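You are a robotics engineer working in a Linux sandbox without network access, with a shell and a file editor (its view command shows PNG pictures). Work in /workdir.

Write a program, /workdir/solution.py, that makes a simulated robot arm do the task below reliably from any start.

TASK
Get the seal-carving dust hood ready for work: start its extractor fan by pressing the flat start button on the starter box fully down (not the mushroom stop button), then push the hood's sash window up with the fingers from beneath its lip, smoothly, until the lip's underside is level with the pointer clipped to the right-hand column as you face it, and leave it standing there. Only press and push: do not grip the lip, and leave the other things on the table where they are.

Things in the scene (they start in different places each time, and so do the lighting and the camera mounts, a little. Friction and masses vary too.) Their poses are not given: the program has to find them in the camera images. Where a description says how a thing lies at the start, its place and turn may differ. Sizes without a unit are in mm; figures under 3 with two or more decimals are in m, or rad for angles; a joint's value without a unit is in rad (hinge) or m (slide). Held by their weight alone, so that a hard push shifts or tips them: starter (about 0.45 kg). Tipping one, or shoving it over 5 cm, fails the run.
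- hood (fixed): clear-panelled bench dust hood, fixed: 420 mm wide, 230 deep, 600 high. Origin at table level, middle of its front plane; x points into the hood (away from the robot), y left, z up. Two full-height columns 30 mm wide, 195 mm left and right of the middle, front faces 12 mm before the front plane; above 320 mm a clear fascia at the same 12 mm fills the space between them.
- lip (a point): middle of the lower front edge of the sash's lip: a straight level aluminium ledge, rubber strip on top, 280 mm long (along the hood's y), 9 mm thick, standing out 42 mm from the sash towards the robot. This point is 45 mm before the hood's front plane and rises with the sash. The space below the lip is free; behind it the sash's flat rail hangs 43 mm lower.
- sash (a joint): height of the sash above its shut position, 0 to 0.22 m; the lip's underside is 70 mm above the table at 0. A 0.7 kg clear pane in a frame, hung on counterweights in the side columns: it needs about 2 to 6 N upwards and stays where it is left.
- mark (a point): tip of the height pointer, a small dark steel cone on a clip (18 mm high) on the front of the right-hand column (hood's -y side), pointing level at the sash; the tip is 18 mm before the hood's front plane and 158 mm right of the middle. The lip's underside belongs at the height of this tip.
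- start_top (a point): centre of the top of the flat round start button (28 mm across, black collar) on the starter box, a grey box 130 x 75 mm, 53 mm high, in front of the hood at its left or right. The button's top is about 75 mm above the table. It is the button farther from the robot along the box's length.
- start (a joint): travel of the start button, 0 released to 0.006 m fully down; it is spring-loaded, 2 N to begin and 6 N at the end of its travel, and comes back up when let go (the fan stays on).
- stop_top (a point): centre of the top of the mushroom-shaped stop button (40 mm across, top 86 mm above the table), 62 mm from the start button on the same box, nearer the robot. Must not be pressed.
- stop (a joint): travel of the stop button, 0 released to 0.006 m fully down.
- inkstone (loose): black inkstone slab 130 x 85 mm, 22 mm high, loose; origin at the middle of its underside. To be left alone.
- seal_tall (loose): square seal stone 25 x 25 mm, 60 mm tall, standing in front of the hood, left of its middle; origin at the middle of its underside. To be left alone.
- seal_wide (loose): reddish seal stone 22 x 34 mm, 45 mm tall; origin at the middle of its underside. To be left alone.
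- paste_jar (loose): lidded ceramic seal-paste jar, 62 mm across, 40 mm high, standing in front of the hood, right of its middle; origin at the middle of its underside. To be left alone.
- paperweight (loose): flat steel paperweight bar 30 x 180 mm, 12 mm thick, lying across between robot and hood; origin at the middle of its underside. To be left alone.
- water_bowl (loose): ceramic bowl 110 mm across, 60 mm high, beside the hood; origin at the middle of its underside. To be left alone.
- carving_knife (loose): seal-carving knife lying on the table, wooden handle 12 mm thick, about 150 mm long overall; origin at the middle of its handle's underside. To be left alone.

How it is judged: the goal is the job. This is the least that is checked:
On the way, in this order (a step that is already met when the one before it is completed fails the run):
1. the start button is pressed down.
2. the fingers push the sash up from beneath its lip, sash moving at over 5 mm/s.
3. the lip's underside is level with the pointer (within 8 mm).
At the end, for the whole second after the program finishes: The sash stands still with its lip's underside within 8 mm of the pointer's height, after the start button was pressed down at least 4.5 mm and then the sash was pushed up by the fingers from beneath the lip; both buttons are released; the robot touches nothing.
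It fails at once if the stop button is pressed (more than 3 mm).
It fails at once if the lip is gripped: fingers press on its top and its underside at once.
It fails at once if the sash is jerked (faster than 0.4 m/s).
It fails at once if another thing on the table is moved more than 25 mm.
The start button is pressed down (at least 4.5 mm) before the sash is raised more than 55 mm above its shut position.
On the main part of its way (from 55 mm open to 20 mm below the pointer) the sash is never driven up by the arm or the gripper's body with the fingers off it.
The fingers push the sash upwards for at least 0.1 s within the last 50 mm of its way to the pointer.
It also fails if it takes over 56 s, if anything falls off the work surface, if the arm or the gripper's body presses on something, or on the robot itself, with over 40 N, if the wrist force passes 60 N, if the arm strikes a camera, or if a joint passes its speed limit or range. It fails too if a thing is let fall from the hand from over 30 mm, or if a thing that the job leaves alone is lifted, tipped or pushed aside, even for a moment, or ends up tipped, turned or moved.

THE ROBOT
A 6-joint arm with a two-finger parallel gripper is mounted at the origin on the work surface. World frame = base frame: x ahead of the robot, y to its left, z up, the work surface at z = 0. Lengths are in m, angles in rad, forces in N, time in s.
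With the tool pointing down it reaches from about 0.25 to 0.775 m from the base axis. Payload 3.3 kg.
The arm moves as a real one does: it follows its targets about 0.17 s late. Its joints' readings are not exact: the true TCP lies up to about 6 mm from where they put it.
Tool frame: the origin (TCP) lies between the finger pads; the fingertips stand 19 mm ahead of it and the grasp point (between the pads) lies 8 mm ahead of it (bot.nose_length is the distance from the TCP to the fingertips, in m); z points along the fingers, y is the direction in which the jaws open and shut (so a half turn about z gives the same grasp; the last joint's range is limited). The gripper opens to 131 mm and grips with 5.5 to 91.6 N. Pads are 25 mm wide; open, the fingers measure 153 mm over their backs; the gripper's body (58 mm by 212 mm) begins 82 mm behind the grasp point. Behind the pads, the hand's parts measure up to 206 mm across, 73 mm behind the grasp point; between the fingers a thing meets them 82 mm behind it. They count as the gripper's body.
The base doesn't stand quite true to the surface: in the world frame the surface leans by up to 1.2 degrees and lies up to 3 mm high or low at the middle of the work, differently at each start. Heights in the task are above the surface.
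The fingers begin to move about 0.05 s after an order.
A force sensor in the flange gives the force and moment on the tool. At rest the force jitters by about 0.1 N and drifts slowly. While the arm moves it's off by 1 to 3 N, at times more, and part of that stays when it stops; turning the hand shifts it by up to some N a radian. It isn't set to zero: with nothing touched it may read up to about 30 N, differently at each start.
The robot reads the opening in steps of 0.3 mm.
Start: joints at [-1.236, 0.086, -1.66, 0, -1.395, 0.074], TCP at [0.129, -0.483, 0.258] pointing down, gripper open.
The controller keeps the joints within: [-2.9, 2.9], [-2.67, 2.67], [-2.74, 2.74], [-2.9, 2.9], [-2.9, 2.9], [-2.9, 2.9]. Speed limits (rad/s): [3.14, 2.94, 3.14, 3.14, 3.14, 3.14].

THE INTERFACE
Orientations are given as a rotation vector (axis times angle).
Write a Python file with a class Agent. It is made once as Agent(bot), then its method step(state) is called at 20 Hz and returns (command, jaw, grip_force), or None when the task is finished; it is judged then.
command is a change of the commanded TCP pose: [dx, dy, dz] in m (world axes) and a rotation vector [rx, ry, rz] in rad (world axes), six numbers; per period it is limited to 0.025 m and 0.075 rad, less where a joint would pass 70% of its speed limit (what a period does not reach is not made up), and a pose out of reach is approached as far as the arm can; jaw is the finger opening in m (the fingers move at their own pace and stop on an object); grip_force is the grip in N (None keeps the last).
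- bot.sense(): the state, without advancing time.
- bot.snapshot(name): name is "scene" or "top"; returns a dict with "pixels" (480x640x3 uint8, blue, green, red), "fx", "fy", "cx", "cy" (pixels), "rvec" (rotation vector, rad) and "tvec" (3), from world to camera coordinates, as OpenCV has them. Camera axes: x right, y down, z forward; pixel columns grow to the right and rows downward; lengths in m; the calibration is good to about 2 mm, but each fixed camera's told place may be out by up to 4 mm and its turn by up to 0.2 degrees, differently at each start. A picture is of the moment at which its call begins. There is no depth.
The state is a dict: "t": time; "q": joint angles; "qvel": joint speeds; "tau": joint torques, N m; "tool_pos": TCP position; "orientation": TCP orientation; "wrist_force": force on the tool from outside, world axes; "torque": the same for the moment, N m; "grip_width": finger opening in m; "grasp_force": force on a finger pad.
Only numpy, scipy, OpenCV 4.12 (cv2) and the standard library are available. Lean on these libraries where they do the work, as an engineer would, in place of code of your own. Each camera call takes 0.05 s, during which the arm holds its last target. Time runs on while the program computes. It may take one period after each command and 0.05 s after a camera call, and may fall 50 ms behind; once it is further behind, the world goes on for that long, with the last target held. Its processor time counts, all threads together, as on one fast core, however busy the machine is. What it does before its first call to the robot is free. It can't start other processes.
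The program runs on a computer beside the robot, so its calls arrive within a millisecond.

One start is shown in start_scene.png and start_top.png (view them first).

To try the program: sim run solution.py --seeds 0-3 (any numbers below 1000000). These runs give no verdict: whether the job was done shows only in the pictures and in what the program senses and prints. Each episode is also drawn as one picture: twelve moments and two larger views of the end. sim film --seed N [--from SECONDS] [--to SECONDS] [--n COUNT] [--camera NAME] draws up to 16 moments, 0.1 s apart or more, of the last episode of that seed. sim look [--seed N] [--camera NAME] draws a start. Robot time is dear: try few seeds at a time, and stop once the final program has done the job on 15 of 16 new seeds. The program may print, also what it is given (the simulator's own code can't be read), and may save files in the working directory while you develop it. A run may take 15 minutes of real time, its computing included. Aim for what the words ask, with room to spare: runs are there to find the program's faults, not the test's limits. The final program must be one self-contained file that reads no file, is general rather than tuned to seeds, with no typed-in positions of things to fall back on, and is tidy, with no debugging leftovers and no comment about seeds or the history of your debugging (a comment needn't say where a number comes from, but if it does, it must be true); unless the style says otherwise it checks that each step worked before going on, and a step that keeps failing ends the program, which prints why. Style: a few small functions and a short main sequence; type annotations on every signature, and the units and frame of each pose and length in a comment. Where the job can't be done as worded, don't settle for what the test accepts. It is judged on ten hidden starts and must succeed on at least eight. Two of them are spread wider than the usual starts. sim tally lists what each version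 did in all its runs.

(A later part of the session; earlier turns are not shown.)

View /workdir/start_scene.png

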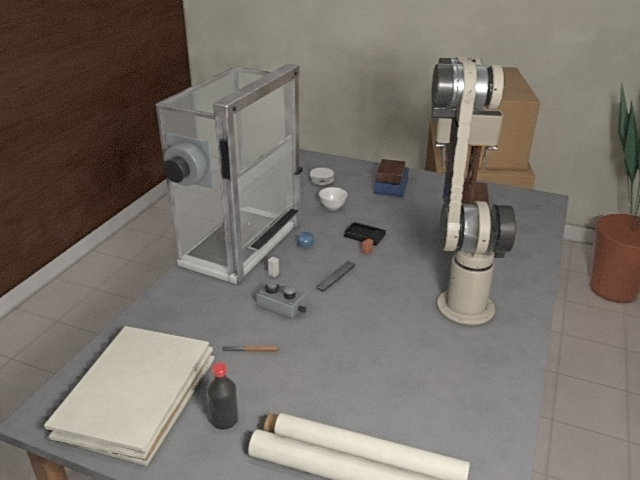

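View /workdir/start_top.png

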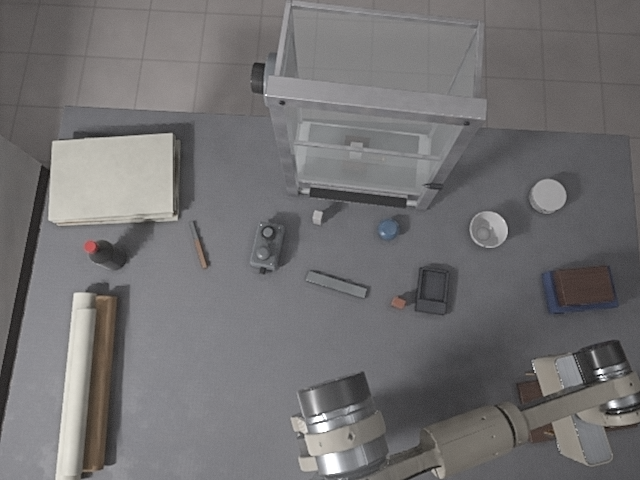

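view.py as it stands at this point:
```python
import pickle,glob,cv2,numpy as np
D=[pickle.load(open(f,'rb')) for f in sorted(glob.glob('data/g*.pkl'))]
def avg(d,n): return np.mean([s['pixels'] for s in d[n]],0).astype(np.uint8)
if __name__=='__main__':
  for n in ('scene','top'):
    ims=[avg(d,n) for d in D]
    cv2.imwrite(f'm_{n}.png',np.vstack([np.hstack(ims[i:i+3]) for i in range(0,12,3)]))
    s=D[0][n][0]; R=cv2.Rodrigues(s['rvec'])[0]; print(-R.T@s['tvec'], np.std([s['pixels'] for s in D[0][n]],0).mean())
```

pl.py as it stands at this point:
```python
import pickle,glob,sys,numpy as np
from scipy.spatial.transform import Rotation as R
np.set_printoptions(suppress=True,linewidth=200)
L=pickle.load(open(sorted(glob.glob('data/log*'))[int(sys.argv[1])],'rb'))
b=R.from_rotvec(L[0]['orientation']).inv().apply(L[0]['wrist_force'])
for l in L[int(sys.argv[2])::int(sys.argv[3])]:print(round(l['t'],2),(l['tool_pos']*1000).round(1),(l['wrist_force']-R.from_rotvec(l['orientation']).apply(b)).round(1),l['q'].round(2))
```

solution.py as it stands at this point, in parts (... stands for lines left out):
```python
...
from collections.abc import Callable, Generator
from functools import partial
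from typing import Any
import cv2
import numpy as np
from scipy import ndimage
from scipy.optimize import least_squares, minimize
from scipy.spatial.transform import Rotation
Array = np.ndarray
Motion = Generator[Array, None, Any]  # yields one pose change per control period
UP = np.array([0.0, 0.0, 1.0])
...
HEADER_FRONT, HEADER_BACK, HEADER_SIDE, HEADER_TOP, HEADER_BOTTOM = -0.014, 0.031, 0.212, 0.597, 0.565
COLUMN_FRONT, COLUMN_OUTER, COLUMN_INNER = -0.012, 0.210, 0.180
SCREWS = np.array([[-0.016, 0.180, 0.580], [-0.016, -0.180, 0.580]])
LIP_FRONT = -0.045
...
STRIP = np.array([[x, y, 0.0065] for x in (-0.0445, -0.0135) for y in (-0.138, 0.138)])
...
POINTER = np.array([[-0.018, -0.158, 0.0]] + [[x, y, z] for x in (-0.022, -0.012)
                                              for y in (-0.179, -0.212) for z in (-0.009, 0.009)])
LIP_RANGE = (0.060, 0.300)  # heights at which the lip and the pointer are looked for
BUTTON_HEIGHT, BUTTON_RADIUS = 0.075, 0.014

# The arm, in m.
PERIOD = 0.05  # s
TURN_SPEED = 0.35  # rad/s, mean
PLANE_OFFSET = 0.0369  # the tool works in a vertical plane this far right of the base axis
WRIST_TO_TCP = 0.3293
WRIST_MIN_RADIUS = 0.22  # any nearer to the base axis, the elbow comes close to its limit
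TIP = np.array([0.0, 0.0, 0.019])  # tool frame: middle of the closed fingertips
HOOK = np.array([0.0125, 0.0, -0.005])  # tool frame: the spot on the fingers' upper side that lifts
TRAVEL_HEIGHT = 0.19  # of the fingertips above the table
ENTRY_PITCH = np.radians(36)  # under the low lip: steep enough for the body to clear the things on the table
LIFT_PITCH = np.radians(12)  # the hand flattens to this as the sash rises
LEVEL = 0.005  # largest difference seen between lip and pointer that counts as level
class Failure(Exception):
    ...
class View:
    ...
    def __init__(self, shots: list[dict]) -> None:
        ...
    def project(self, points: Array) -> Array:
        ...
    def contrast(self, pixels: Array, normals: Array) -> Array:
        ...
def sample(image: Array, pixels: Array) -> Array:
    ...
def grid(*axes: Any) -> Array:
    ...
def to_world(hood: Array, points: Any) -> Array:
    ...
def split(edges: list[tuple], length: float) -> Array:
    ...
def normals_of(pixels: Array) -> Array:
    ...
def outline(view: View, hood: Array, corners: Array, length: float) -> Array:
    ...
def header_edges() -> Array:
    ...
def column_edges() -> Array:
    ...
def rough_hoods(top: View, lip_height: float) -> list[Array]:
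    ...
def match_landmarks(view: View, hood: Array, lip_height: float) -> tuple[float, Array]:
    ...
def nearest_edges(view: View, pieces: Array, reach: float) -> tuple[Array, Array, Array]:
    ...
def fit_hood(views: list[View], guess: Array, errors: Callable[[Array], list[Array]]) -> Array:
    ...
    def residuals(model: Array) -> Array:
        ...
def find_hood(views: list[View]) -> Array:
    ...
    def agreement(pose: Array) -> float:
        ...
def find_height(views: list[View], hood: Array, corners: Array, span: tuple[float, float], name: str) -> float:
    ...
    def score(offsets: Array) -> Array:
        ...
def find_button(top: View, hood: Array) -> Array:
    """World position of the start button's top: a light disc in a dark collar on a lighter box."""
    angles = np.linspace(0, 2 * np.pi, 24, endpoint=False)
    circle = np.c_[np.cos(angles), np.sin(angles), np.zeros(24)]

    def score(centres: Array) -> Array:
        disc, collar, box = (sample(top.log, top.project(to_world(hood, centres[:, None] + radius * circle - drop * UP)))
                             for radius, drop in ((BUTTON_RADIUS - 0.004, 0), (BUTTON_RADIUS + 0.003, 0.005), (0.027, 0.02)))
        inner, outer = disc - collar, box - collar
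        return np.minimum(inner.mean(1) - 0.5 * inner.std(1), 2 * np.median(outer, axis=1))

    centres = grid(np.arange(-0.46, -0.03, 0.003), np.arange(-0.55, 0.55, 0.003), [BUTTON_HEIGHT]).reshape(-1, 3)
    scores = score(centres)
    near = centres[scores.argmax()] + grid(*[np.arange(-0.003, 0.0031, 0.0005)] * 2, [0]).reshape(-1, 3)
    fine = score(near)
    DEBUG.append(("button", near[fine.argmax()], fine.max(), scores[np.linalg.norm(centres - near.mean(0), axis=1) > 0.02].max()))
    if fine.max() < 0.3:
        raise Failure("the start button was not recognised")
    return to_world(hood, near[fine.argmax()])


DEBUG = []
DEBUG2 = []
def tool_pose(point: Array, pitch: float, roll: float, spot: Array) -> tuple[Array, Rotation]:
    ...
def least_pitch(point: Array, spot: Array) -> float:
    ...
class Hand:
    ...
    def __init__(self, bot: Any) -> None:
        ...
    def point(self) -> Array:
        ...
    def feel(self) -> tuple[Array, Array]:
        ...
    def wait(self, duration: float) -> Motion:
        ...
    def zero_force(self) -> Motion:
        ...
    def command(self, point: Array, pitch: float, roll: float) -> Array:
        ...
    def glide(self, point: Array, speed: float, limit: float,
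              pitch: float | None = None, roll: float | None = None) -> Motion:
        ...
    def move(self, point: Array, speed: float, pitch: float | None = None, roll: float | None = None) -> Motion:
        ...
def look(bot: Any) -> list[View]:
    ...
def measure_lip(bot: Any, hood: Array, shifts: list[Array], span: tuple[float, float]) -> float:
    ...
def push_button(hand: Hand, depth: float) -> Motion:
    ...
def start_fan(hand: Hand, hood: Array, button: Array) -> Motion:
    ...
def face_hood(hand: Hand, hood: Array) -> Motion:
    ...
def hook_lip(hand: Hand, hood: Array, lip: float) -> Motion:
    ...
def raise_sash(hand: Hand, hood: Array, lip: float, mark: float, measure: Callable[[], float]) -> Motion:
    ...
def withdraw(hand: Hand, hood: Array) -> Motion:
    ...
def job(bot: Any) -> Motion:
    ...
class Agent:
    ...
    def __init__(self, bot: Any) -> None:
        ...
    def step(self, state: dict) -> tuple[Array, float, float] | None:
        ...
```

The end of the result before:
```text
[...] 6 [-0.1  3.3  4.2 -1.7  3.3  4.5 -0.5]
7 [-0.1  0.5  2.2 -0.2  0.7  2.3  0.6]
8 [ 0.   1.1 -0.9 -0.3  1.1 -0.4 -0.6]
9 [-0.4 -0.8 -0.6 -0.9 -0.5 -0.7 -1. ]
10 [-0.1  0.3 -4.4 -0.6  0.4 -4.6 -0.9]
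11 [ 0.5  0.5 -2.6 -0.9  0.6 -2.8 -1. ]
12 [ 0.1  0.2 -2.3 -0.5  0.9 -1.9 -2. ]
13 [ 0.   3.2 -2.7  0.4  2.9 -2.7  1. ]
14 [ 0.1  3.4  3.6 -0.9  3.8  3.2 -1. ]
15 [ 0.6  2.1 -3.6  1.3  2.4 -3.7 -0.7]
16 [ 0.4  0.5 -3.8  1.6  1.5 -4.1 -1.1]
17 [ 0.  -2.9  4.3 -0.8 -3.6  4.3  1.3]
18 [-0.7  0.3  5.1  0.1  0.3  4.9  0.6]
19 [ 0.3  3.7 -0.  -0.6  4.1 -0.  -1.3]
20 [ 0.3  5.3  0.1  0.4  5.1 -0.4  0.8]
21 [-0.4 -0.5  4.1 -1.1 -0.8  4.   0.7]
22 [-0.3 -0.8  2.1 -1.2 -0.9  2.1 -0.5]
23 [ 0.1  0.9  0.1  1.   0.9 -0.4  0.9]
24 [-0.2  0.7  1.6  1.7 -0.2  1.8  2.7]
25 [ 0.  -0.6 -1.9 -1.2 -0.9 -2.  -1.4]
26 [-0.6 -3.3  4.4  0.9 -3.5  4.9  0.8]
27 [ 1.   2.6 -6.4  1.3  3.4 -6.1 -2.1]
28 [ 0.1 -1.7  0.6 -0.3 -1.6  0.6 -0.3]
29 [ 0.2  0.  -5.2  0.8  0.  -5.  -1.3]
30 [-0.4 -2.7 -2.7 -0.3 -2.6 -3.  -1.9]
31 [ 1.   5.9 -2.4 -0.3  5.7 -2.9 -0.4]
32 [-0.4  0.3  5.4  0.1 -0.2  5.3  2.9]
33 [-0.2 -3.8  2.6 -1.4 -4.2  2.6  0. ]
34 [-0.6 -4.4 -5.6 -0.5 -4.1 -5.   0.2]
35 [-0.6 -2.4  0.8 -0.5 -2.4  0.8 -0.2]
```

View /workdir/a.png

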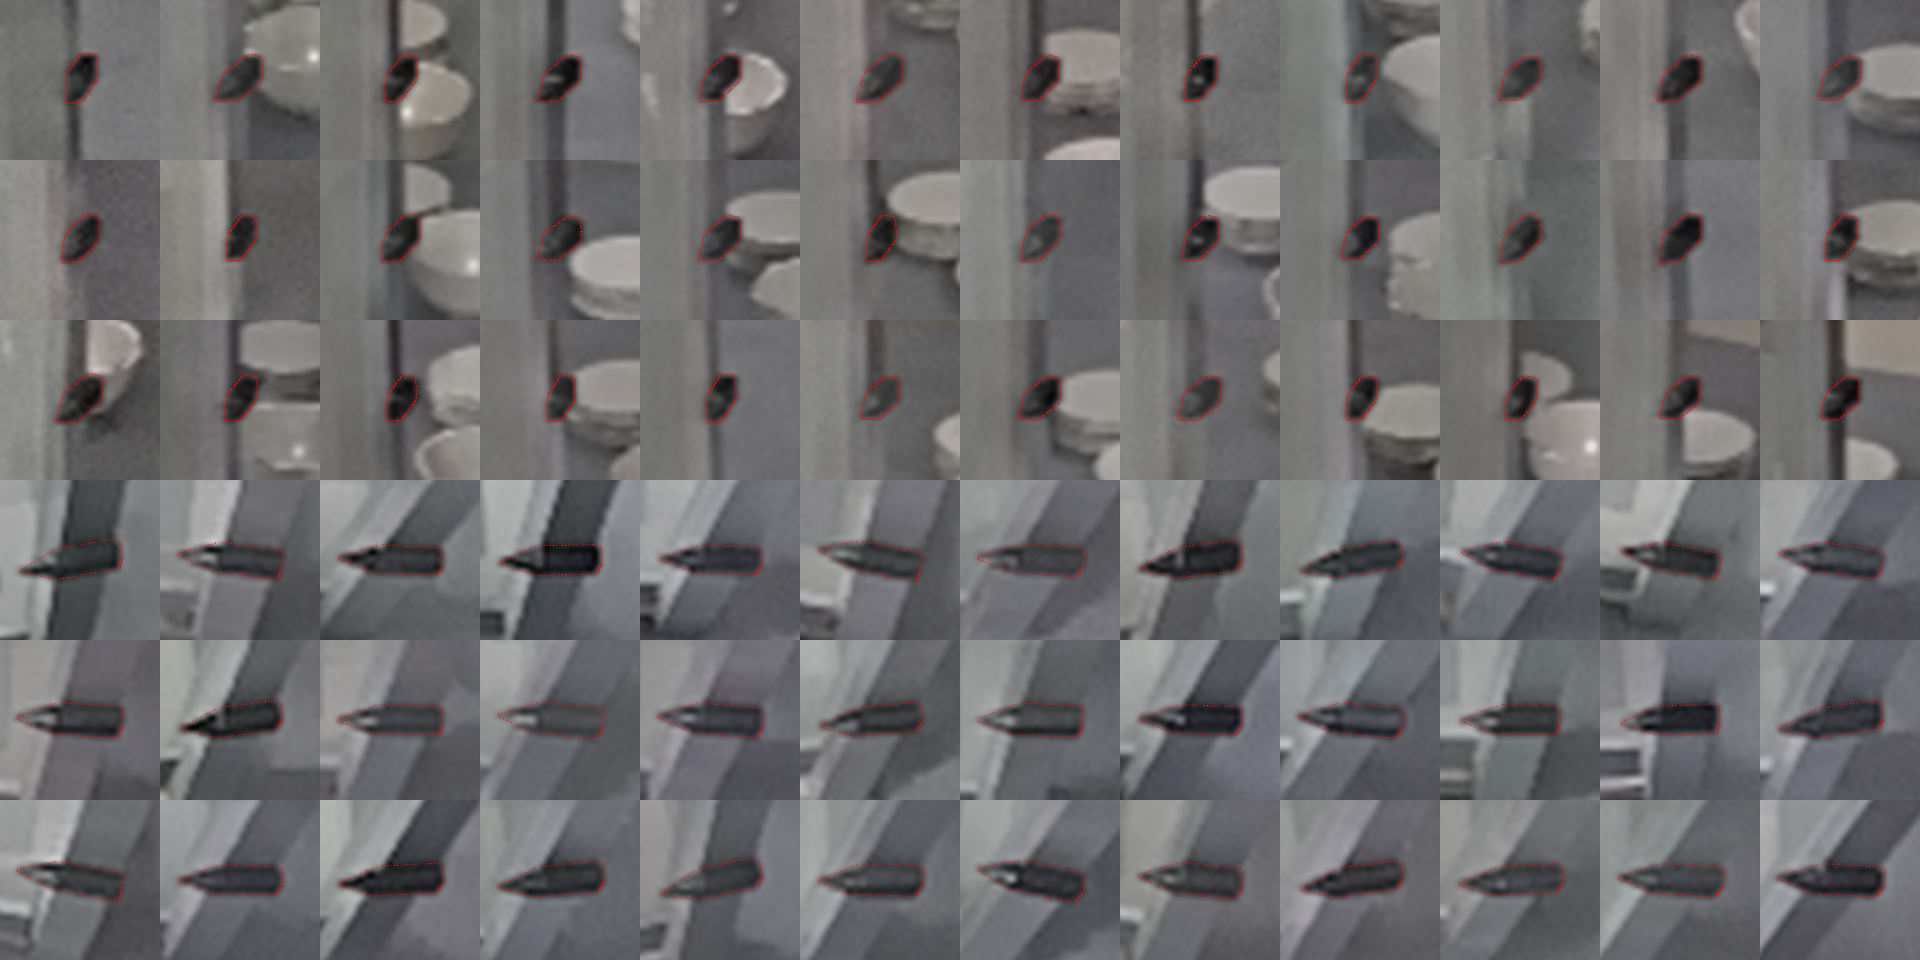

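```bash
cd /workdir; cat > t8.py <<'E'
from view import *;from solution import *
ims=[]
for i in (28,15,34,14,10,33):
    d=D[i];V=[View(d[n]) for n in('scene','top')];h=find_hood(V);b=find_button(V[1],h);c=V[1].project(b)
    g=grid(np.arange(-32,32,.2),np.arange(-22,42,.2)).transpose(1,0,2)+c
    im=cv2.remap(avg(d,'top'),g.astype(np.float32),None,cv2.INTER_LANCZOS4);cv2.circle(im,(160,110),2,(0,0,255),-1);ims.append(im)
cv2.imwrite('a.png',np.hstack(ims))
E
python3 t8.py; cat solution.py devtail.py > dev.py; sim run dev.py --seeds 111-113 | grep -v 'press \['
```

View /workdir/a.png

```text
seed 111: ran (30.02 s, 1.23 s of it while the program computed)
  peaks (forces smoothed over 0.04 s; joint_speed as a share of its limit): {'wrist_N': 14.64, 'joint_speed': 0.33}
  printed:
    start button pressed: 6.5 mm of travel felt
    done: the lip is seen +2.0 mm from the pointer
    lip [-0.0002 -0.0005  0.1106] 0.8490922048949602 0.48350527369335805
    pointer [0.001  0.0006 0.2391] 0.7178416239890347 0.45625596195964296
    button [-0.1845 -0.258   0.075 ] 0.8183362595083389 0.1603674848910621
    found [ 0.6099 -0.0279 -0.0015 -0.0116  0.0054  0.0438] 0.11059306185272497 0.23910898101507483 [ 0.4373 -0.2928  0.0775]
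    lip [-0.0005 -0.0005  0.2184] 0.868467877829817 0.5849142453903502
    hook 0.22223268206591684 0.218421277986298
    lip [-0.0004 -0.0003  0.2363] 0.8556535735830075 0.5628533576130511
    hook 0.2410643818669642 0.23630478728990384
    lip [-0.0006 -0.0004  0.2411] 0.8392783271690302 0.5581594266073184
    hook 0.2454483096189085 0.24112323441534922
    lip [-0.0006 -0.0005  0.2411] 0.8419550550788609 0.5573294569199392
    qmin [-1.2361 -0.4772 -2.6378 -0.0037 -1.3952 -0.635 ] qmax [ 0.0173  0.183  -1.6607  0.0011  0.7846  0.074 ]
seed 112: ran (34.68 s, 1.28 s of it while the program computed)
  peaks (forces smoothed over 0.04 s; joint_speed as a share of its limit): {'wrist_N': 18.21, 'joint_speed': 0.6}
  printed:
    start button pressed: 6.6 mm of travel felt
    done: the lip is seen +1.9 mm from the pointer
    lip [-0.0003 -0.0002  0.0829] 0.7951873062967788 0.45303693921383364
    pointer [-0.0002  0.0006  0.2435] 0.6685681077608552 0.33173268692042385
    button [-0.1965  0.2555  0.075 ] 0.7359710563022634 0.19676763831882288
    found [ 0.5355  0.0888 -0.0047 -0.0098 -0.0137 -0.1452] 0.0828744401692553 0.24347845224191678 [0.3772 0.3709 0.0651]
    lip [-0.0002 -0.0005  0.2203] 0.8157479227611346 0.515157418303646
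    hook 0.22523800282242853 0.22033158862183277
    lip [-0.0004 -0.0005  0.2393] 0.811612114674895 0.5176368539641697
    hook 0.24587945748856274 0.23931837278487034
    lip [-0.0003 -0.0004  0.243 ] 0.8013524865759029 0.5278247424249518
    hook 0.24995226547098304 0.24296861594912375
    lip [-0.0001 -0.0003  0.2454] 0.8059726885735913 0.5133363770299144
    qmin [-1.2361 -0.7013 -2.7125 -2.6014 -1.4163 -0.0178] qmax [ 0.8472  0.2057 -1.6608  0.02    0.6189  2.3557]
seed 113: ran (31.9 s, 1.25 s of it while the program computed)
  peaks (forces smoothed over 0.04 s; joint_speed as a share of its limit): {'wrist_N': 15.92, 'joint_speed': 0.34}
  printed:
    start button pressed: 6.4 mm of travel felt
    done: the lip is seen -1.8 mm from the pointer
    lip [-0.0003 -0.0002  0.0779] 0.721468780917692 0.38092374536796875
    pointer [-0.0002  0.0006  0.212 ] 0.7194028788881178 0.43928226473574195
    button [-0.155   0.3525  0.075 ] 0.6239853940173725 0.14727693812265397
    found [ 0.6053 -0.0162 -0.0017  0.0032  0.0044  0.0328] 0.07794896676753472 0.211993631322144 [0.4391 0.3308 0.0751]
    lip [-0.0008 -0.0005  0.1911] 0.8666351217962713 0.5754818392671913
    hook 0.19522121776477777 0.19105653523516358
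    lip [-0.0004 -0.0004  0.2102] 0.8805297364410519 0.4552490706586801
    hook 0.21514414452972555 0.2102451790312626
    lip [-0.0004 -0.0004  0.2102] 0.8900122531951714 0.4655719074646128
    qmin [-1.236  -0.5408 -2.6525 -0.0027 -1.3952 -0.0053] qmax [ 0.7129  0.2374 -1.6608  0.005   0.8978  0.6134]
seed 111 drawn, picture: /workdir/pics/film_48_111.png
seed 112 drawn, picture: /workdir/pics/film_48_112.png
seed 113 drawn, picture: /workdir/pics/film_48_113.png
3 run
```

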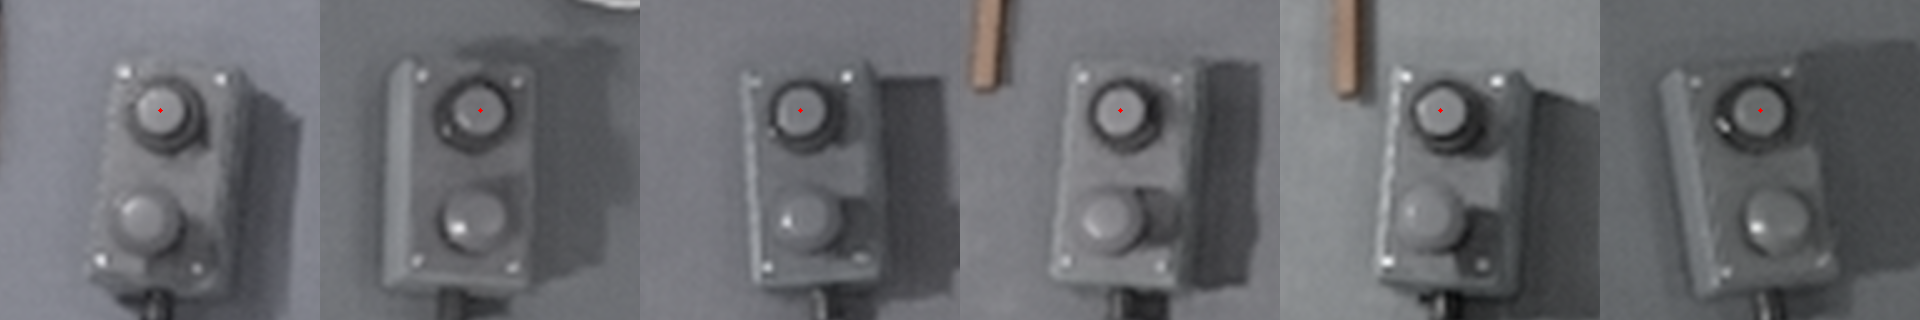

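```bash
cd /workdir; for k in -1 -2 -3; do python3 pl.py $k 0 4 > o$k; grep -c . o$k; done; f=$(grep -l -e ' -2\.6 ' -e ' 2\.3[0-9]\]' o-*|xargs wc -l|sort -n|grep o-|tail -1|awk '{print $2}'); tail -n 90 $f
cat > t9.py <<'E'
from view import *;import solution as S;from solution import *
src=open('solution.py').read().replace('DEBUG.append(("button", near','far=np.linalg.norm(centres - near.mean(0), axis=1) > 0.02;print(round(fine.max(),2),round(scores[far].max(),2),((centres[far][scores[far].argmax()]-near.mean(0))*1000).round(),(centres[far][scores[far].argmax()]*1000).round());DEBUG.append(("button", near')
exec(src)
for d in D:
    V=[View(d[n]) for n in('scene','top')];find_button(V[1],find_hood(V))
E
python3 t9.py
```

View /workdir/pics/film_48_112.png

```text
154
131
141
14.38 [375.5 364.6 211.1] [ 2.  -6.4 -0.1] [ 0.84  0.06 -1.8  -0.   -1.14  0.9 ]
14.58 [378.2 350.5 209.2] [ 2.6 -6.2 -1.8] [ 0.82  0.03 -1.83 -0.   -1.12  0.86]
14.78 [382.2 330.8 208.6] [ 4.5 -6.5 -0.4] [ 0.79 -0.01 -1.87 -0.   -1.11  0.79]
14.98 [386.7 306.1 208.1] [ 3.  -5.8 -0.8] [ 0.75 -0.05 -1.92 -0.   -1.08  0.71]
15.18 [391.9 277.3 207.4] [ 2.2 -6.4 -0.6] [ 0.69 -0.11 -1.98 -0.   -1.06  0.61]
15.38 [397.5 246.1 206.6] [ 3.6 -8.1 -1.4] [ 0.63 -0.16 -2.03 -0.   -1.04  0.5 ]
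15.58 [403.2 214.4 205.8] [ 4.4 -6.2 -0.4] [ 0.57 -0.21 -2.08 -0.   -1.01  0.39]
15.78 [408.6 183.9 205. ] [ 4.5 -6.5 -1.7] [ 0.51 -0.25 -2.12 -0.   -0.99  0.28]
15.98 [413.5 156.5 204.2] [ 4.6 -7.4 -0.4] [ 0.45 -0.29 -2.15 -0.   -0.97  0.19]
16.18 [417.5 133.7 203.5] [ 3.8 -7.   0.1] [ 0.4  -0.31 -2.18 -0.   -0.95  0.11]
16.38 [420.6 116.8 203. ] [ 4.2 -6.9 -0.4] [ 0.36 -0.33 -2.19 -0.   -0.94  0.05]
16.58 [422.5 107.1 202.4] [ 4.9 -8.3 -0.6] [ 0.33 -0.34 -2.2  -0.   -0.93  0.01]
16.78 [423.1 104.2 202.2] [ 4.4 -7.  -0.4] [ 0.33 -0.34 -2.2  -0.   -0.93  0.  ]
16.98 [423.2 104.1 202.1] [ 4.7 -7.  -0.2] [ 0.33 -0.34 -2.2   0.   -0.93 -0.  ]
17.18 [423.2 104.  202.1] [ 4.5 -7.1 -0.2] [ 0.33 -0.34 -2.2   0.   -0.93 -0.  ]
17.38 [424.3 104.1 199. ] [ 4.6 -7.5 -0.6] [ 0.33 -0.35 -2.22  0.   -0.9  -0.  ]
17.58 [425.8 103.8 186.5] [ 4.  -7.2  0. ] [ 0.32 -0.38 -2.29  0.   -0.8  -0.  ]
17.78 [428.2 103.4 167. ] [ 5.  -7.9 -0.2] [ 0.32 -0.42 -2.4   0.   -0.64 -0.  ]
17.98 [430.9 103.  144.9] [ 5.2 -7.7 -1.8] [ 0.32 -0.45 -2.51  0.   -0.45 -0.  ]
18.18 [433.5 102.7 127.6] [ 4.3 -7.3 -2.9] [ 0.32 -0.45 -2.6   0.   -0.26 -0.  ]
18.38 [434.5 102.2 116.3] [ 5.  -7.2 -2.2] [ 0.31 -0.43 -2.65  0.   -0.13 -0.  ]
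18.58 [435.3 102.3 113.8] [ 5.2 -7.7 -2.7] [ 0.31 -0.42 -2.66  0.   -0.1  -0.  ]
18.78 [435.6 102.4 113.1] [ 5.2 -7.4 -1.7] [ 0.31 -0.42 -2.66  0.   -0.1  -0.  ]
18.98 [435.2 102.3 112.2] [ 5.  -7.4 -1.3] [ 0.31 -0.42 -2.66  0.   -0.1  -0.  ]
19.18 [436.2 102.3 109.5] [ 5.5 -8.1 -0.6] [ 0.31 -0.41 -2.67  0.01 -0.08 -0.01]
19.38 [437.8 101.9 100.8] [ 4.8 -6.1 -0.9] [ 0.31 -0.37 -2.67  0.02 -0.03 -0.02]
19.58 [440.1 101.1  88.8] [ 4.5 -7.3 -2.4] [ 0.31 -0.31 -2.68 -0.    0.05  0.  ]
19.78 [442.7 100.7  77. ] [ 5.7 -6.9 -2. ] [ 0.31 -0.25 -2.68 -0.    0.12  0.  ]
19.98 [444.5 100.3  67.9] [ 4.7 -7.1 -1.8] [ 0.3  -0.2  -2.69 -0.    0.18  0.  ]
20.18 [445.6 100.3  64.8] [ 5.  -6.4 -1.7] [ 0.3  -0.18 -2.69 -0.    0.2   0.  ]
20.38 [446.2 100.4  65.3] [ 5.7 -7.  -1.1] [ 0.3  -0.18 -2.69 -0.    0.21  0.  ]
20.58 [446.2 100.4  65.2] [ 5.2 -7.  -1.3] [ 0.3  -0.18 -2.69 -0.    0.21  0.  ]
20.78 [445.9 100.4  64.5] [ 5.4 -7.3 -1.5] [ 0.3  -0.18 -2.69 -0.    0.21  0.  ]
20.98 [445.6  99.3  62.5] [ 4.9 -7.4 -2.5] [ 0.3  -0.17 -2.69 -0.    0.21  0.  ]
21.18 [451.   99.3  64.1] [ 5.5 -6.8 -2. ] [ 0.3  -0.16 -2.67 -0.    0.21  0.  ]
21.38 [456.6  98.8  64.7] [ 4.7 -7.2 -1.7] [ 0.29 -0.14 -2.66 -0.    0.22  0.  ]
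21.58 [462.8  98.   64.9] [ 6.  -6.9 -1.9] [ 0.29 -0.13 -2.65 -0.    0.22  0.  ]
21.78 [469.2  97.1  65.1] [ 5.2 -6.7 -2.1] [ 0.28 -0.11 -2.63 -0.    0.22  0.  ]
21.98 [475.1  96.3  65.2] [ 4.6 -6.6 -1.7] [ 0.28 -0.09 -2.62 -0.    0.22  0.  ]
22.18 [480.1  95.6  65.3] [ 4.5 -7.8 -2.1] [ 0.27 -0.08 -2.6  -0.    0.22  0.  ]
22.38 [483.6  95.1  65.3] [ 5.4 -7.2 -3. ] [ 0.27 -0.07 -2.59 -0.    0.23  0.  ]
22.58 [485.3  94.9  65.4] [ 4.8 -6.4 -2.5] [ 0.27 -0.07 -2.59 -0.    0.23  0.  ]
22.78 [485.5  94.9  65.4] [ 5.5 -6.3 -2.2] [ 0.27 -0.06 -2.59 -0.    0.23  0.  ]
22.98 [485.5  94.8  65.4] [ 5.5 -6.3 -2.1] [ 0.27 -0.06 -2.59 -0.    0.23  0.  ]
23.18 [486.4  95.1  68.4] [ 3.3 -7.9 -4. ] [ 0.27 -0.07 -2.59 -0.    0.22  0.  ]
23.38 [486.5  95.1  73.2] [ 2.  -8.1 -5.6] [ 0.27 -0.09 -2.59 -0.    0.22  0.  ]
23.58 [486.3  95.1  79. ] [ 3.7 -7.  -6.4] [ 0.27 -0.11 -2.6  -0.    0.21  0.  ]
23.78 [486.   95.   85.8] [ 5.9 -6.1 -5.8] [ 0.27 -0.13 -2.6  -0.    0.19  0.  ]
23.98 [485.5  94.8  93.6] [ 4.4 -6.8 -6.6] [ 0.27 -0.16 -2.61 -0.    0.18  0.  ]
24.18 [485.3  94.8 102.6] [ 5.3 -5.6 -5.7] [ 0.27 -0.2  -2.61 -0.    0.16  0.  ]
24.38 [485.2  94.8 112.6] [ 4.9 -5.  -5.7] [ 0.27 -0.23 -2.62 -0.    0.15  0.  ]
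24.58 [485.   95.3 123.2] [ 6.2 -7.1 -6.3] [ 0.27 -0.27 -2.62 -0.    0.13  0.  ]
24.78 [484.7  95.7 133.9] [ 4.6 -8.4 -6.2] [ 0.27 -0.3  -2.62 -0.    0.11  0.  ]
24.98 [484.6  96.1 144.9] [  4.6 -10.2  -6. ] [ 0.27 -0.34 -2.62 -0.    0.09  0.  ]
25.18 [484.6  96.4 155.7] [ 4.4 -9.8 -6.5] [ 0.27 -0.37 -2.63 -0.01  0.07  0.01]
25.38 [484.5  96.6 166.1] [ 4.2 -9.4 -6.4] [ 0.27 -0.4  -2.63 -0.01  0.05  0.01]
25.58 [484.4  96.8 175.7] [ 4.8 -8.6 -6.7] [ 0.27 -0.43 -2.63 -0.01  0.03  0.01]
25.78 [484.4  97.  184.4] [ 4.6 -8.7 -6.6] [ 0.27 -0.46 -2.63 -0.03  0.02  0.03]
25.98 [484.   97.9 191.7] [ 5.4 -8.1 -4.8] [ 0.27 -0.48 -2.64 -0.14  0.02  0.15]
26.18 [483.6  97.8 196.8] [ 6.  -8.  -6.4] [ 0.25 -0.49 -2.67 -0.49  0.04  0.47]
26.38 [483.5  98.  201.2] [ 6.  -9.1 -6.4] [ 0.22 -0.51 -2.69 -0.74  0.07  0.7 ]
26.58 [483.4  98.1 204.3] [ 5.6 -8.7 -5.6] [ 0.2  -0.51 -2.7  -0.86  0.09  0.81]
26.78 [483.6  98.1 206.1] [ 4.1 -9.3 -5.3] [ 0.19 -0.52 -2.7  -0.91  0.09  0.86]
26.98 [483.9  97.8 206.6] [ 1.8 -6.7 -6.4] [ 0.18 -0.52 -2.7  -0.92  0.1   0.86]
27.48 [484.   97.7 206.7] [ 0.5 -4.9 -6.1] [ 0.18 -0.52 -2.7  -0.92  0.1   0.87]
27.68 [484.   97.8 206.8] [ 0.4 -5.3 -6.3] [ 0.18 -0.52 -2.71 -0.93  0.1   0.88]
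27.88 [483.9  97.8 209. ] [-0.  -5.2 -6.4] [ 0.15 -0.52 -2.71 -1.06  0.12  0.99]
28.08 [484.   97.8 214. ] [ 0.5 -7.2 -6. ] [ 0.11 -0.54 -2.71 -1.26  0.15  1.17]
28.28 [483.   97.7 218.5] [ 5.2 -7.  -5.2] [ 0.07 -0.55 -2.71 -1.44  0.18  1.33]
28.48 [481.7  97.6 221.7] [ 6.4 -6.6 -5.9] [ 0.04 -0.57 -2.71 -1.57  0.2   1.44]
28.68 [481.9  97.6 225.6] [ 4.3 -6.5 -5.8] [ 0.02 -0.58 -2.71 -1.64  0.21  1.5 ]
28.88 [482.4  97.7 227.3] [-3.3 -7.7 -5.6] [ 0.02 -0.58 -2.7  -1.65  0.22  1.52]
29.38 [482.4  97.8 227.3] [-1.8 -7.8 -5.1] [ 0.02 -0.58 -2.7  -1.65  0.22  1.52]
29.58 [482.3  97.8 227.4] [-1.8 -8.1 -5.9] [ 0.02 -0.58 -2.7  -1.66  0.22  1.52]
29.78 [482.3  97.8 230.2] [-2.4 -7.9 -5.8] [ 0.01 -0.59 -2.7  -1.71  0.23  1.57]
29.98 [482.3  97.8 231.4] [-1.7 -7.7 -5.8] [ 0.   -0.59 -2.7  -1.72  0.23  1.58]
30.48 [482.3  97.8 231.4] [-1.7 -7.9 -5.9] [ 0.   -0.59 -2.7  -1.72  0.23  1.58]
30.68 [482.6  97.7 231.9] [-9.3 -7.4 -7.3] [ 0.   -0.59 -2.7  -1.72  0.23  1.57]
30.88 [485.1  97.9 232.1] [ 3.  -6.7 -2.3] [ 0.03 -0.58 -2.7  -1.6   0.21  1.46]
31.08 [485.9  97.4 228.7] [ 5.4 -7.5 -0.8] [ 0.05 -0.57 -2.7  -1.52  0.19  1.4 ]
31.28 [484.6  97.2 224.5] [ 5.6 -7.1 -2.1] [ 0.05 -0.56 -2.71 -1.5   0.19  1.38]
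31.48 [484.1  97.4 223. ] [ 5.3 -6.9 -2.2] [ 0.05 -0.56 -2.71 -1.5   0.19  1.38]
31.68 [481.4  98.6 219.3] [ 5.6 -6.8 -1.9] [ 0.04 -0.56 -2.71 -1.6   0.2   1.47]
31.88 [472.9 100.7 215.9] [ 5.6 -7.4 -3. ] [-0.02 -0.59 -2.7  -1.86  0.26  1.7 ]
32.08 [462.6 102.6 217.2] [ 6.2 -6.5 -2.5] [-0.07 -0.63 -2.68 -2.14  0.35  1.95]
32.28 [449.9 104.  217.5] [ 5.7 -6.7 -1.6] [-0.1  -0.66 -2.65 -2.35  0.45  2.13]
32.48 [437.9 105.1 217.6] [ 6.  -7.3 -0.4] [-0.11 -0.68 -2.62 -2.49  0.53  2.26]
32.68 [429.2 105.9 217.7] [ 5.5 -7.3 -2. ] [-0.12 -0.69 -2.6  -2.57  0.59  2.33]
32.88 [426.4 105.2 220.5] [ 5.5 -6.6 -1.9] [-0.12 -0.7  -2.58 -2.6   0.61  2.35]
33.08 [426.2 104.5 221.7] [ 4.4 -6.5 -2. ] [-0.12 -0.7  -2.58 -2.6   0.62  2.36]
0.7 0.17 [  39. -162.    0.] [-103.   98.   75.]
0.78 0.21 [-78. 249.   0.] [-205.  -76.   75.]
0.86 0.2 [ -9. 255.   0.] [-163.  -10.   75.]
0.67 0.16 [ 78. 807.   0.] [-109.  479.   75.]
0.9 0.2 [-72. 216.   0.] [-199.  -79.   75.]
0.62 0.25 [  48. -426.    0.] [-184. -151.   75.]
0.73 0.17 [-21. 186.   0.] [-217.  -82.   75.]
0.87 0.2 [-21. 189.   0.] [-277.  -61.   75.]
0.9 0.2 [  9. 222.   0.] [-202. -124.   75.]
0.8 0.18 [-114. -303.    0.] [-310.  -61.   75.]
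0.6 0.24 [ -36. -420.    0.] [-205. -133.   75.]
0.7 0.18 [ -33. -405.    0.] [-289.  -85.   75.]
0.88 0.16 [-63. 153.   0.] [-286. -142.   75.]
0.78 0.23 [-177. -387.    0.] [-295.  -43.   75.]
0.6 0.22 [ -45. -375.    0.] [-187. -103.   75.]
0.53 0.19 [-135.  285.    0.] [-289.  -49.   75.]
1.04 0.16 [-99. 225.   0.] [-256. -100.   75.]
0.69 0.24 [ 48. 294.   0.] [-187.   -7.   75.]
0.72 0.21 [-120. -363.    0.] [-304. -115.   75.]
0.76 0.23 [-93. 300.   0.] [-286.   23.   75.]
0.78 0.14 [ -69. -303.    0.] [-292.  -19.   75.]
0.84 0.17 [-39. 156.   0.] [-271. -145.   75.]
0.74 0.27 [-255.  228.    0.] [-409. -127.   75.]
0.82 0.16 [-39. 234.   0.] [-223.  -25.   75.]
0.73 0.2 [  24. -399.    0.] [-172. -145.   75.]
0.62 0.15 [ -54. -426.    0.] [-208.  -73.   75.]
0.86 0.21 [-132. -315.    0.] [-292.    8.   75.]
0.76 0.22 [-42. 297.   0.] [-271.  -13.   75.]
0.39 0.17 [-60.  18.   0.] [-184.  296.   75.]
0.87 0.25 [-102.  237.    0.] [-325.  -25.   75.]
0.84 0.2 [-78. 288.   0.] [-274.  -46.   75.]
0.74 0.18 [ -48. -321.    0.] [-289.  -64.   75.]
0.82 0.19 [ 21. 327.   0.] [-208.   68.   75.]
0.62 0.16 [-63. 282.   0.] [-238.    5.   75.]
0.57 0.16 [ -15. -375.    0.] [-229.  -40.   75.]
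0.66 0.17 [ -57. -345.    0.] [-268.   -7.   75.]
```

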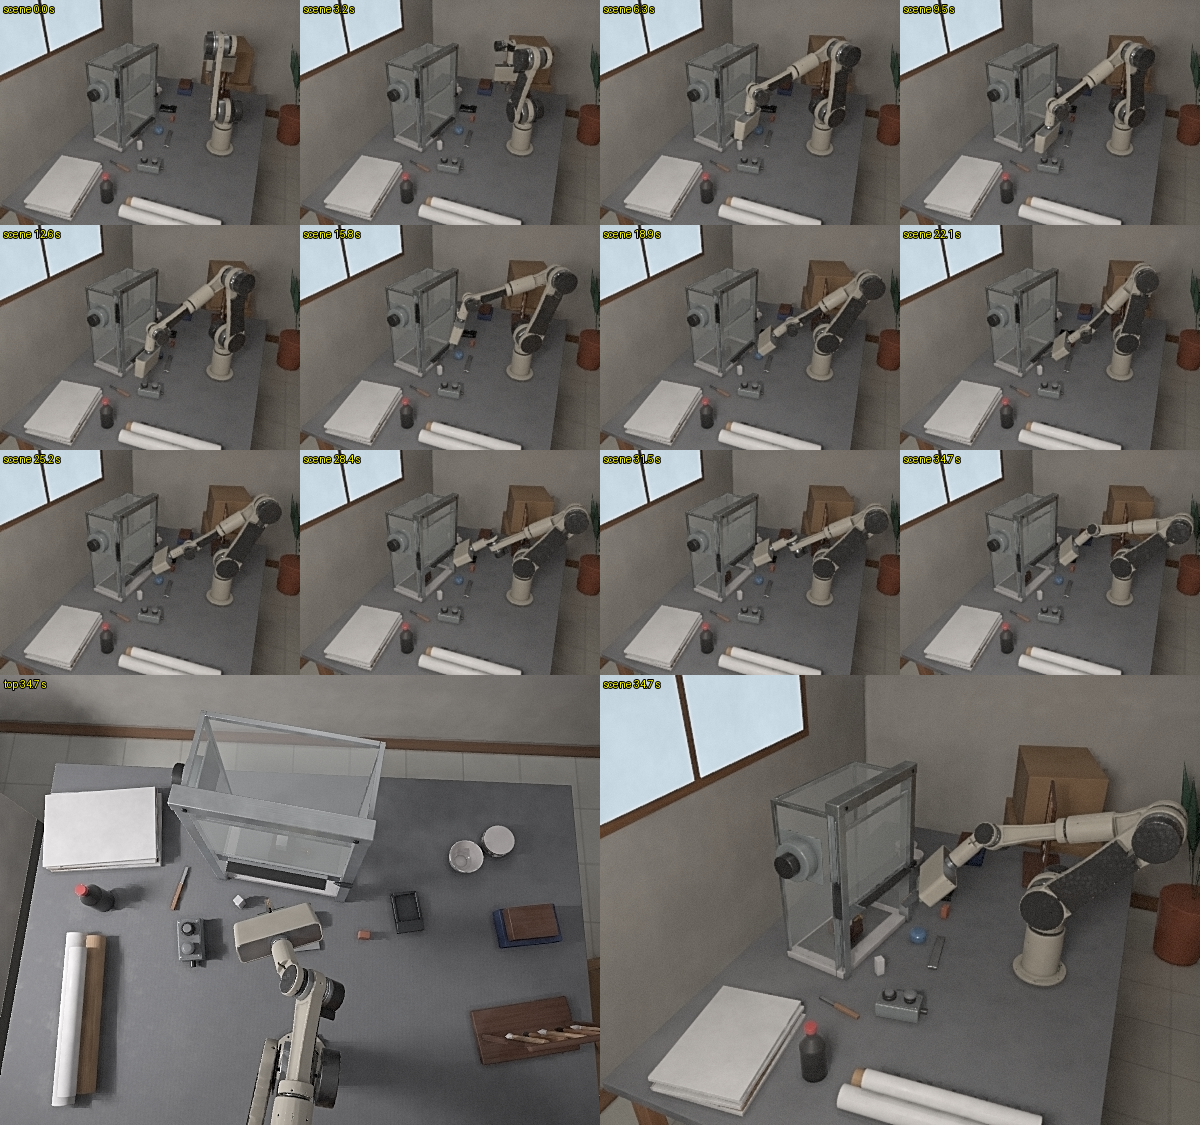

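```bash
cd /workdir; cat > plan.py <<'E'
import numpy as np,sys,itertools,solution as S
from scipy.spatial.transform import Rotation as Ro
from multiprocessing import Pool
def rz(a):c,s=np.cos(a),np.sin(a);return np.array([[c,-s,0],[s,c,0],[0,0,1]])
def ry(a):c,s=np.cos(a),np.sin(a);return np.array([[c,0,s],[0,1,0],[-s,0,c]])
def fk(q):
    R1=rz(q[0]);R2=R1@ry(q[1]);R3=R2@ry(-q[2]);R4=R3@rz(q[3]);R5=R4@ry(-q[4]);R6=R5@rz(q[5]+np.pi)
    a=R1@[0,.0135,.279];b=a+R2[:,2]*.3918;c=b+R3[:,2]*.4722;d=c-R4[:,1]*.0504;p=d+R5[:,2]*.3293
    ax=[np.array([0,0,1.]),R1[:,1],-R2[:,1],R3[:,2],-R4[:,1],R5[:,2]];o=[np.zeros(3),a,b,c,c,d]
    return p,R6,np.array([np.r_[np.cross(w,p-x),w] for w,x in zip(ax,o)]).T,c+R4[:,1]*.08
class Bot:
    def __init__(s):s.q=np.array([-1.236,.086,-1.66,0,-1.395,.074]);s.p,s.R,*_=fk(s.q);s.Q=[];s.sv=[];s.m=[]
    def sense(s):return dict(q=s.q,tool_pos=s.p,orientation=Ro.from_matrix(s.R).as_rotvec(),wrist_force=np.zeros(3))
    def do(s,c):
        s.p=s.p+c[:3];s.R=Ro.from_rotvec(c[3:]).as_matrix()@s.R
        for i in range(3):
            p,R,J,m=fk(s.q);E=s.R@R.T;e=np.r_[s.p-p,.5*np.array([E[2,1]-E[1,2],E[0,2]-E[2,0],E[1,0]-E[0,1]])];s.q=s.q+np.linalg.solve(J,e)
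        s.Q.append(s.q);s.sv.append(np.linalg.svd(J)[1][-1]);s.m.append(m)
def run(a):
    x,y,yaw,lip,mark,side=a;b=Bot();h=S.Hand(b);hood=np.array([x,y,0,0,0,yaw]);bt=np.array([x-.17,y+side*.3,.075]);bt[0]=np.clip(bt[0],.36,.5);bt[1]=np.clip(bt[1],-.42,.42)
    v=iter([mark-.02,mark]);T=[]
    for g in (h.move(bt+[0,0,.1],.2,np.radians(82),np.arctan2(bt[1],bt[0])-yaw),h.move(bt,.07),S.face_hood(h,hood),S.hook_lip(h,hood,lip),S.raise_sash(h,hood,lip,mark,lambda:next(v)),S.withdraw(h,hood)):
        for c in g:b.do(c)
        T.append(len(b.Q))
    Q=np.array(b.Q);V=np.abs(np.diff(Q,axis=0)).max(1)*20
    return f"{a} q3 {Q[:,2].min():.2f} q4 {Q[:,3].min():.2f} {Q[:,3].max():.2f} q6 {np.abs(Q[:,5]).max():.2f} |q5| {np.abs(Q[:,4]).min():.2f} sv {min(b.sv):.3f} v {[round(float(V[i:j].max()),1) for i,j in zip([0]+T,T)]} q4@ {Q[np.array(T[2:])-1,3].round(1)} T {len(Q)/20}"
if __name__=='__main__':
    A=[(x,y,yaw,l,m,s) for x in(.51,.55,.6,.66,.75) for (y,yaw,s) in((0,0,1),(.15,-.2,-1),(-.15,.2,1)) for l,m in((.07,.16),(.115,.265))]
    with Pool(4) as p:print('\n'.join(p.map(run,A)))
E
cp solution.py v_inplane.py
sed -i 's/^PLANE_OFFSET = 0.0369/PLANE_OFFSET = 0.065/' solution.py; OMP_NUM_THREADS=1 python3 plan.py
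```

```text
(0.51, 0, 0, 0.07, 0.16, 1) q3 -2.62 q4 0.00 0.79 q6 0.92 |q5| 0.16 sv 0.028 v [1.2, 0.3, 0.8, 0.6, 0.4, 0.9] q4@ [0.2 0.7 0.6 0.2] T 22.75
(0.51, 0, 0, 0.115, 0.265, 1) q3 -2.61 q4 0.00 0.30 q6 0.62 |q5| 0.26 sv 0.048 v [1.2, 0.3, 0.8, 0.4, 0.1, 0.4] q4@ [0.2 0.3 0.2 0.1] T 23.4
(0.51, 0.15, -0.2, 0.07, 0.16, -1) q3 -2.59 q4 0.00 1.84 q6 2.11 |q5| 0.20 sv 0.027 v [1.1, 0.3, 1.2, 1.7, 0.4, 2.5] q4@ [0.5 1.8 1.6 0.3] T 20.65
(0.51, 0.15, -0.2, 0.115, 0.265, -1) q3 -2.59 q4 0.00 1.18 q6 1.33 |q5| 0.19 sv 0.027 v [1.1, 0.3, 1.2, 2.0, 0.3, 0.5] q4@ [0.5 1.2 0.4 0.2] T 21.35
(0.51, -0.15, 0.2, 0.07, 0.16, 1) q3 -2.59 q4 0.00 1.84 q6 2.11 |q5| 0.20 sv 0.027 v [1.1, 0.3, 1.2, 1.7, 0.4, 2.5] q4@ [0.5 1.8 1.6 0.3] T 21.95
(0.51, -0.15, 0.2, 0.115, 0.265, 1) q3 -2.59 q4 0.00 1.18 q6 1.33 |q5| 0.19 sv 0.027 v [1.1, 0.3, 1.2, 2.0, 0.3, 0.5] q4@ [0.5 1.2 0.4 0.2] T 22.65
(0.55, 0, 0, 0.07, 0.16, 1) q3 -2.59 q4 0.00 2.09 q6 2.39 |q5| 0.21 sv 0.027 v [1.2, 0.3, 1.6, 1.7, 0.3, 3.0] q4@ [0.7 2.  2.  0.4] T 23.0
(0.55, 0, 0, 0.115, 0.265, 1) q3 -2.58 q4 0.00 1.47 q6 1.66 |q5| 0.21 sv 0.028 v [1.2, 0.3, 1.6, 2.6, 0.4, 1.4] q4@ [0.7 1.5 0.8 0.2] T 23.7
(0.55, 0.15, -0.2, 0.07, 0.16, -1) q3 -2.60 q4 0.00 2.46 q6 2.85 |q5| 0.19 sv 0.029 v [1.1, 0.3, 4.7, 0.7, 0.3, 1.7] q4@ [1.7 2.3 2.4 1.4] T 21.1
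(0.55, 0.15, -0.2, 0.115, 0.265, -1) q3 -2.56 q4 0.00 2.08 q6 2.30 |q5| 0.19 sv 0.029 v [1.1, 0.3, 4.7, 0.8, 0.2, 3.1] q4@ [1.7 2.  2.  0.3] T 21.8
(0.55, -0.15, 0.2, 0.07, 0.16, 1) q3 -2.60 q4 0.00 2.46 q6 2.85 |q5| 0.19 sv 0.029 v [1.1, 0.3, 4.7, 0.7, 0.3, 1.7] q4@ [1.7 2.3 2.4 1.4] T 22.4
(0.55, -0.15, 0.2, 0.115, 0.265, 1) q3 -2.56 q4 0.00 2.08 q6 2.30 |q5| 0.19 sv 0.029 v [1.1, 0.3, 4.7, 0.8, 0.2, 3.1] q4@ [1.7 2.  2.  0.3] T 23.1
(0.6, 0, 0, 0.07, 0.16, 1) q3 -2.59 q4 0.00 2.57 q6 2.97 |q5| 0.18 sv 0.029 v [1.1, 0.2, 5.0, 0.6, 0.5, 1.0] q4@ [1.8 2.3 2.5 1.9] T 23.25
(0.6, 0, 0, 0.115, 0.265, 1) q3 -2.55 q4 0.00 2.37 q6 2.62 |q5| 0.18 sv 0.029 v [1.1, 0.2, 5.0, 0.7, 0.2, 2.6] q4@ [1.8 2.1 2.3 0.7] T 23.95
(0.6, 0.15, -0.2, 0.07, 0.16, -1) q3 -2.60 q4 0.00 2.61 q6 2.97 |q5| 0.16 sv 0.029 v [1.1, 0.3, 5.3, 0.6, 0.5, 0.3] q4@ [1.9 2.4 2.6 2.4] T 21.25
(0.6, 0.15, -0.2, 0.115, 0.265, -1) q3 -2.55 q4 0.00 2.43 q6 2.67 |q5| 0.16 sv 0.029 v [1.1, 0.3, 5.3, 0.6, 0.2, 0.5] q4@ [1.9 2.1 2.4 2. ] T 21.95
(0.6, -0.15, 0.2, 0.07, 0.16, 1) q3 -2.60 q4 0.00 2.61 q6 2.97 |q5| 0.16 sv 0.029 v [1.1, 0.3, 5.3, 0.6, 0.5, 0.3] q4@ [1.9 2.4 2.6 2.4] T 22.5
(0.6, -0.15, 0.2, 0.115, 0.265, 1) q3 -2.55 q4 0.00 2.43 q6 2.67 |q5| 0.16 sv 0.029 v [1.1, 0.3, 5.3, 0.6, 0.2, 0.5] q4@ [1.9 2.1 2.4 2. ] T 23.2
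(0.66, 0, 0, 0.07, 0.16, 1) q3 -2.53 q4 0.00 2.66 q6 2.97 |q5| 0.14 sv 0.030 v [1.1, 0.2, 5.6, 0.5, 0.5, 0.2] q4@ [2.  2.4 2.6 2.6] T 23.2
(0.66, 0, 0, 0.115, 0.265, 1) q3 -2.54 q4 0.00 2.51 q6 2.72 |q5| 0.14 sv 0.030 v [1.1, 0.2, 5.6, 0.6, 0.2, 0.2] q4@ [2.  2.1 2.5 2.4] T 23.9
(0.66, 0.15, -0.2, 0.07, 0.16, -1) q3 -2.47 q4 0.00 2.68 q6 2.96 |q5| 0.13 sv 0.030 v [1.1, 0.3, 5.8, 0.5, 0.5, 0.2] q4@ [2.  2.4 2.7 2.6] T 21.45
(0.66, 0.15, -0.2, 0.115, 0.265, -1) q3 -2.47 q4 0.00 2.54 q6 2.74 |q5| 0.13 sv 0.030 v [1.1, 0.3, 5.8, 0.5, 0.2, 0.2] q4@ [2.  2.1 2.5 2.4] T 22.15
(0.66, -0.15, 0.2, 0.07, 0.16, 1) q3 -2.47 q4 0.00 2.68 q6 2.96 |q5| 0.13 sv 0.030 v [1.1, 0.3, 5.8, 0.5, 0.5, 0.2] q4@ [2.  2.4 2.7 2.6] T 22.65
(0.66, -0.15, 0.2, 0.115, 0.265, 1) q3 -2.47 q4 0.00 2.54 q6 2.74 |q5| 0.13 sv 0.030 v [1.1, 0.3, 5.8, 0.5, 0.2, 0.2] q4@ [2.  2.1 2.5 2.4] T 23.35
(0.75, 0, 0, 0.07, 0.16, 1) q3 -2.32 q4 0.00 2.74 q6 2.96 |q5| 0.11 sv 0.030 v [1.1, 0.2, 5.8, 0.5, 0.5, 0.2] q4@ [2.  2.4 2.7 2.7] T 23.3
(0.75, 0, 0, 0.115, 0.265, 1) q3 -2.33 q4 0.00 2.62 q6 2.79 |q5| 0.11 sv 0.030 v [1.1, 0.2, 5.8, 0.5, 0.3, 0.2] q4@ [2.  2.1 2.6 2.5] T 24.0
(0.75, 0.15, -0.2, 0.07, 0.16, -1) q3 -2.26 q4 0.00 2.75 q6 2.95 |q5| 0.11 sv 0.030 v [1.1, 0.2, 5.8, 0.5, 0.5, 0.1] q4@ [2.  2.4 2.7 2.7] T 21.65
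(0.75, 0.15, -0.2, 0.115, 0.265, -1) q3 -2.27 q4 0.00 2.64 q6 2.79 |q5| 0.11 sv 0.030 v [1.1, 0.2, 5.8, 0.5, 0.3, 0.1] q4@ [2.  2.1 2.6 2.6] T 22.35
(0.75, -0.15, 0.2, 0.07, 0.16, 1) q3 -2.26 q4 0.00 2.75 q6 2.95 |q5| 0.11 sv 0.030 v [1.1, 0.2, 5.8, 0.5, 0.5, 0.1] q4@ [2.  2.4 2.7 2.7] T 22.8
(0.75, -0.15, 0.2, 0.115, 0.265, 1) q3 -2.27 q4 0.00 2.64 q6 2.79 |q5| 0.11 sv 0.030 v [1.1, 0.2, 5.8, 0.5, 0.3, 0.1] q4@ [2.  2.1 2.6 2.6] T 23.5
```

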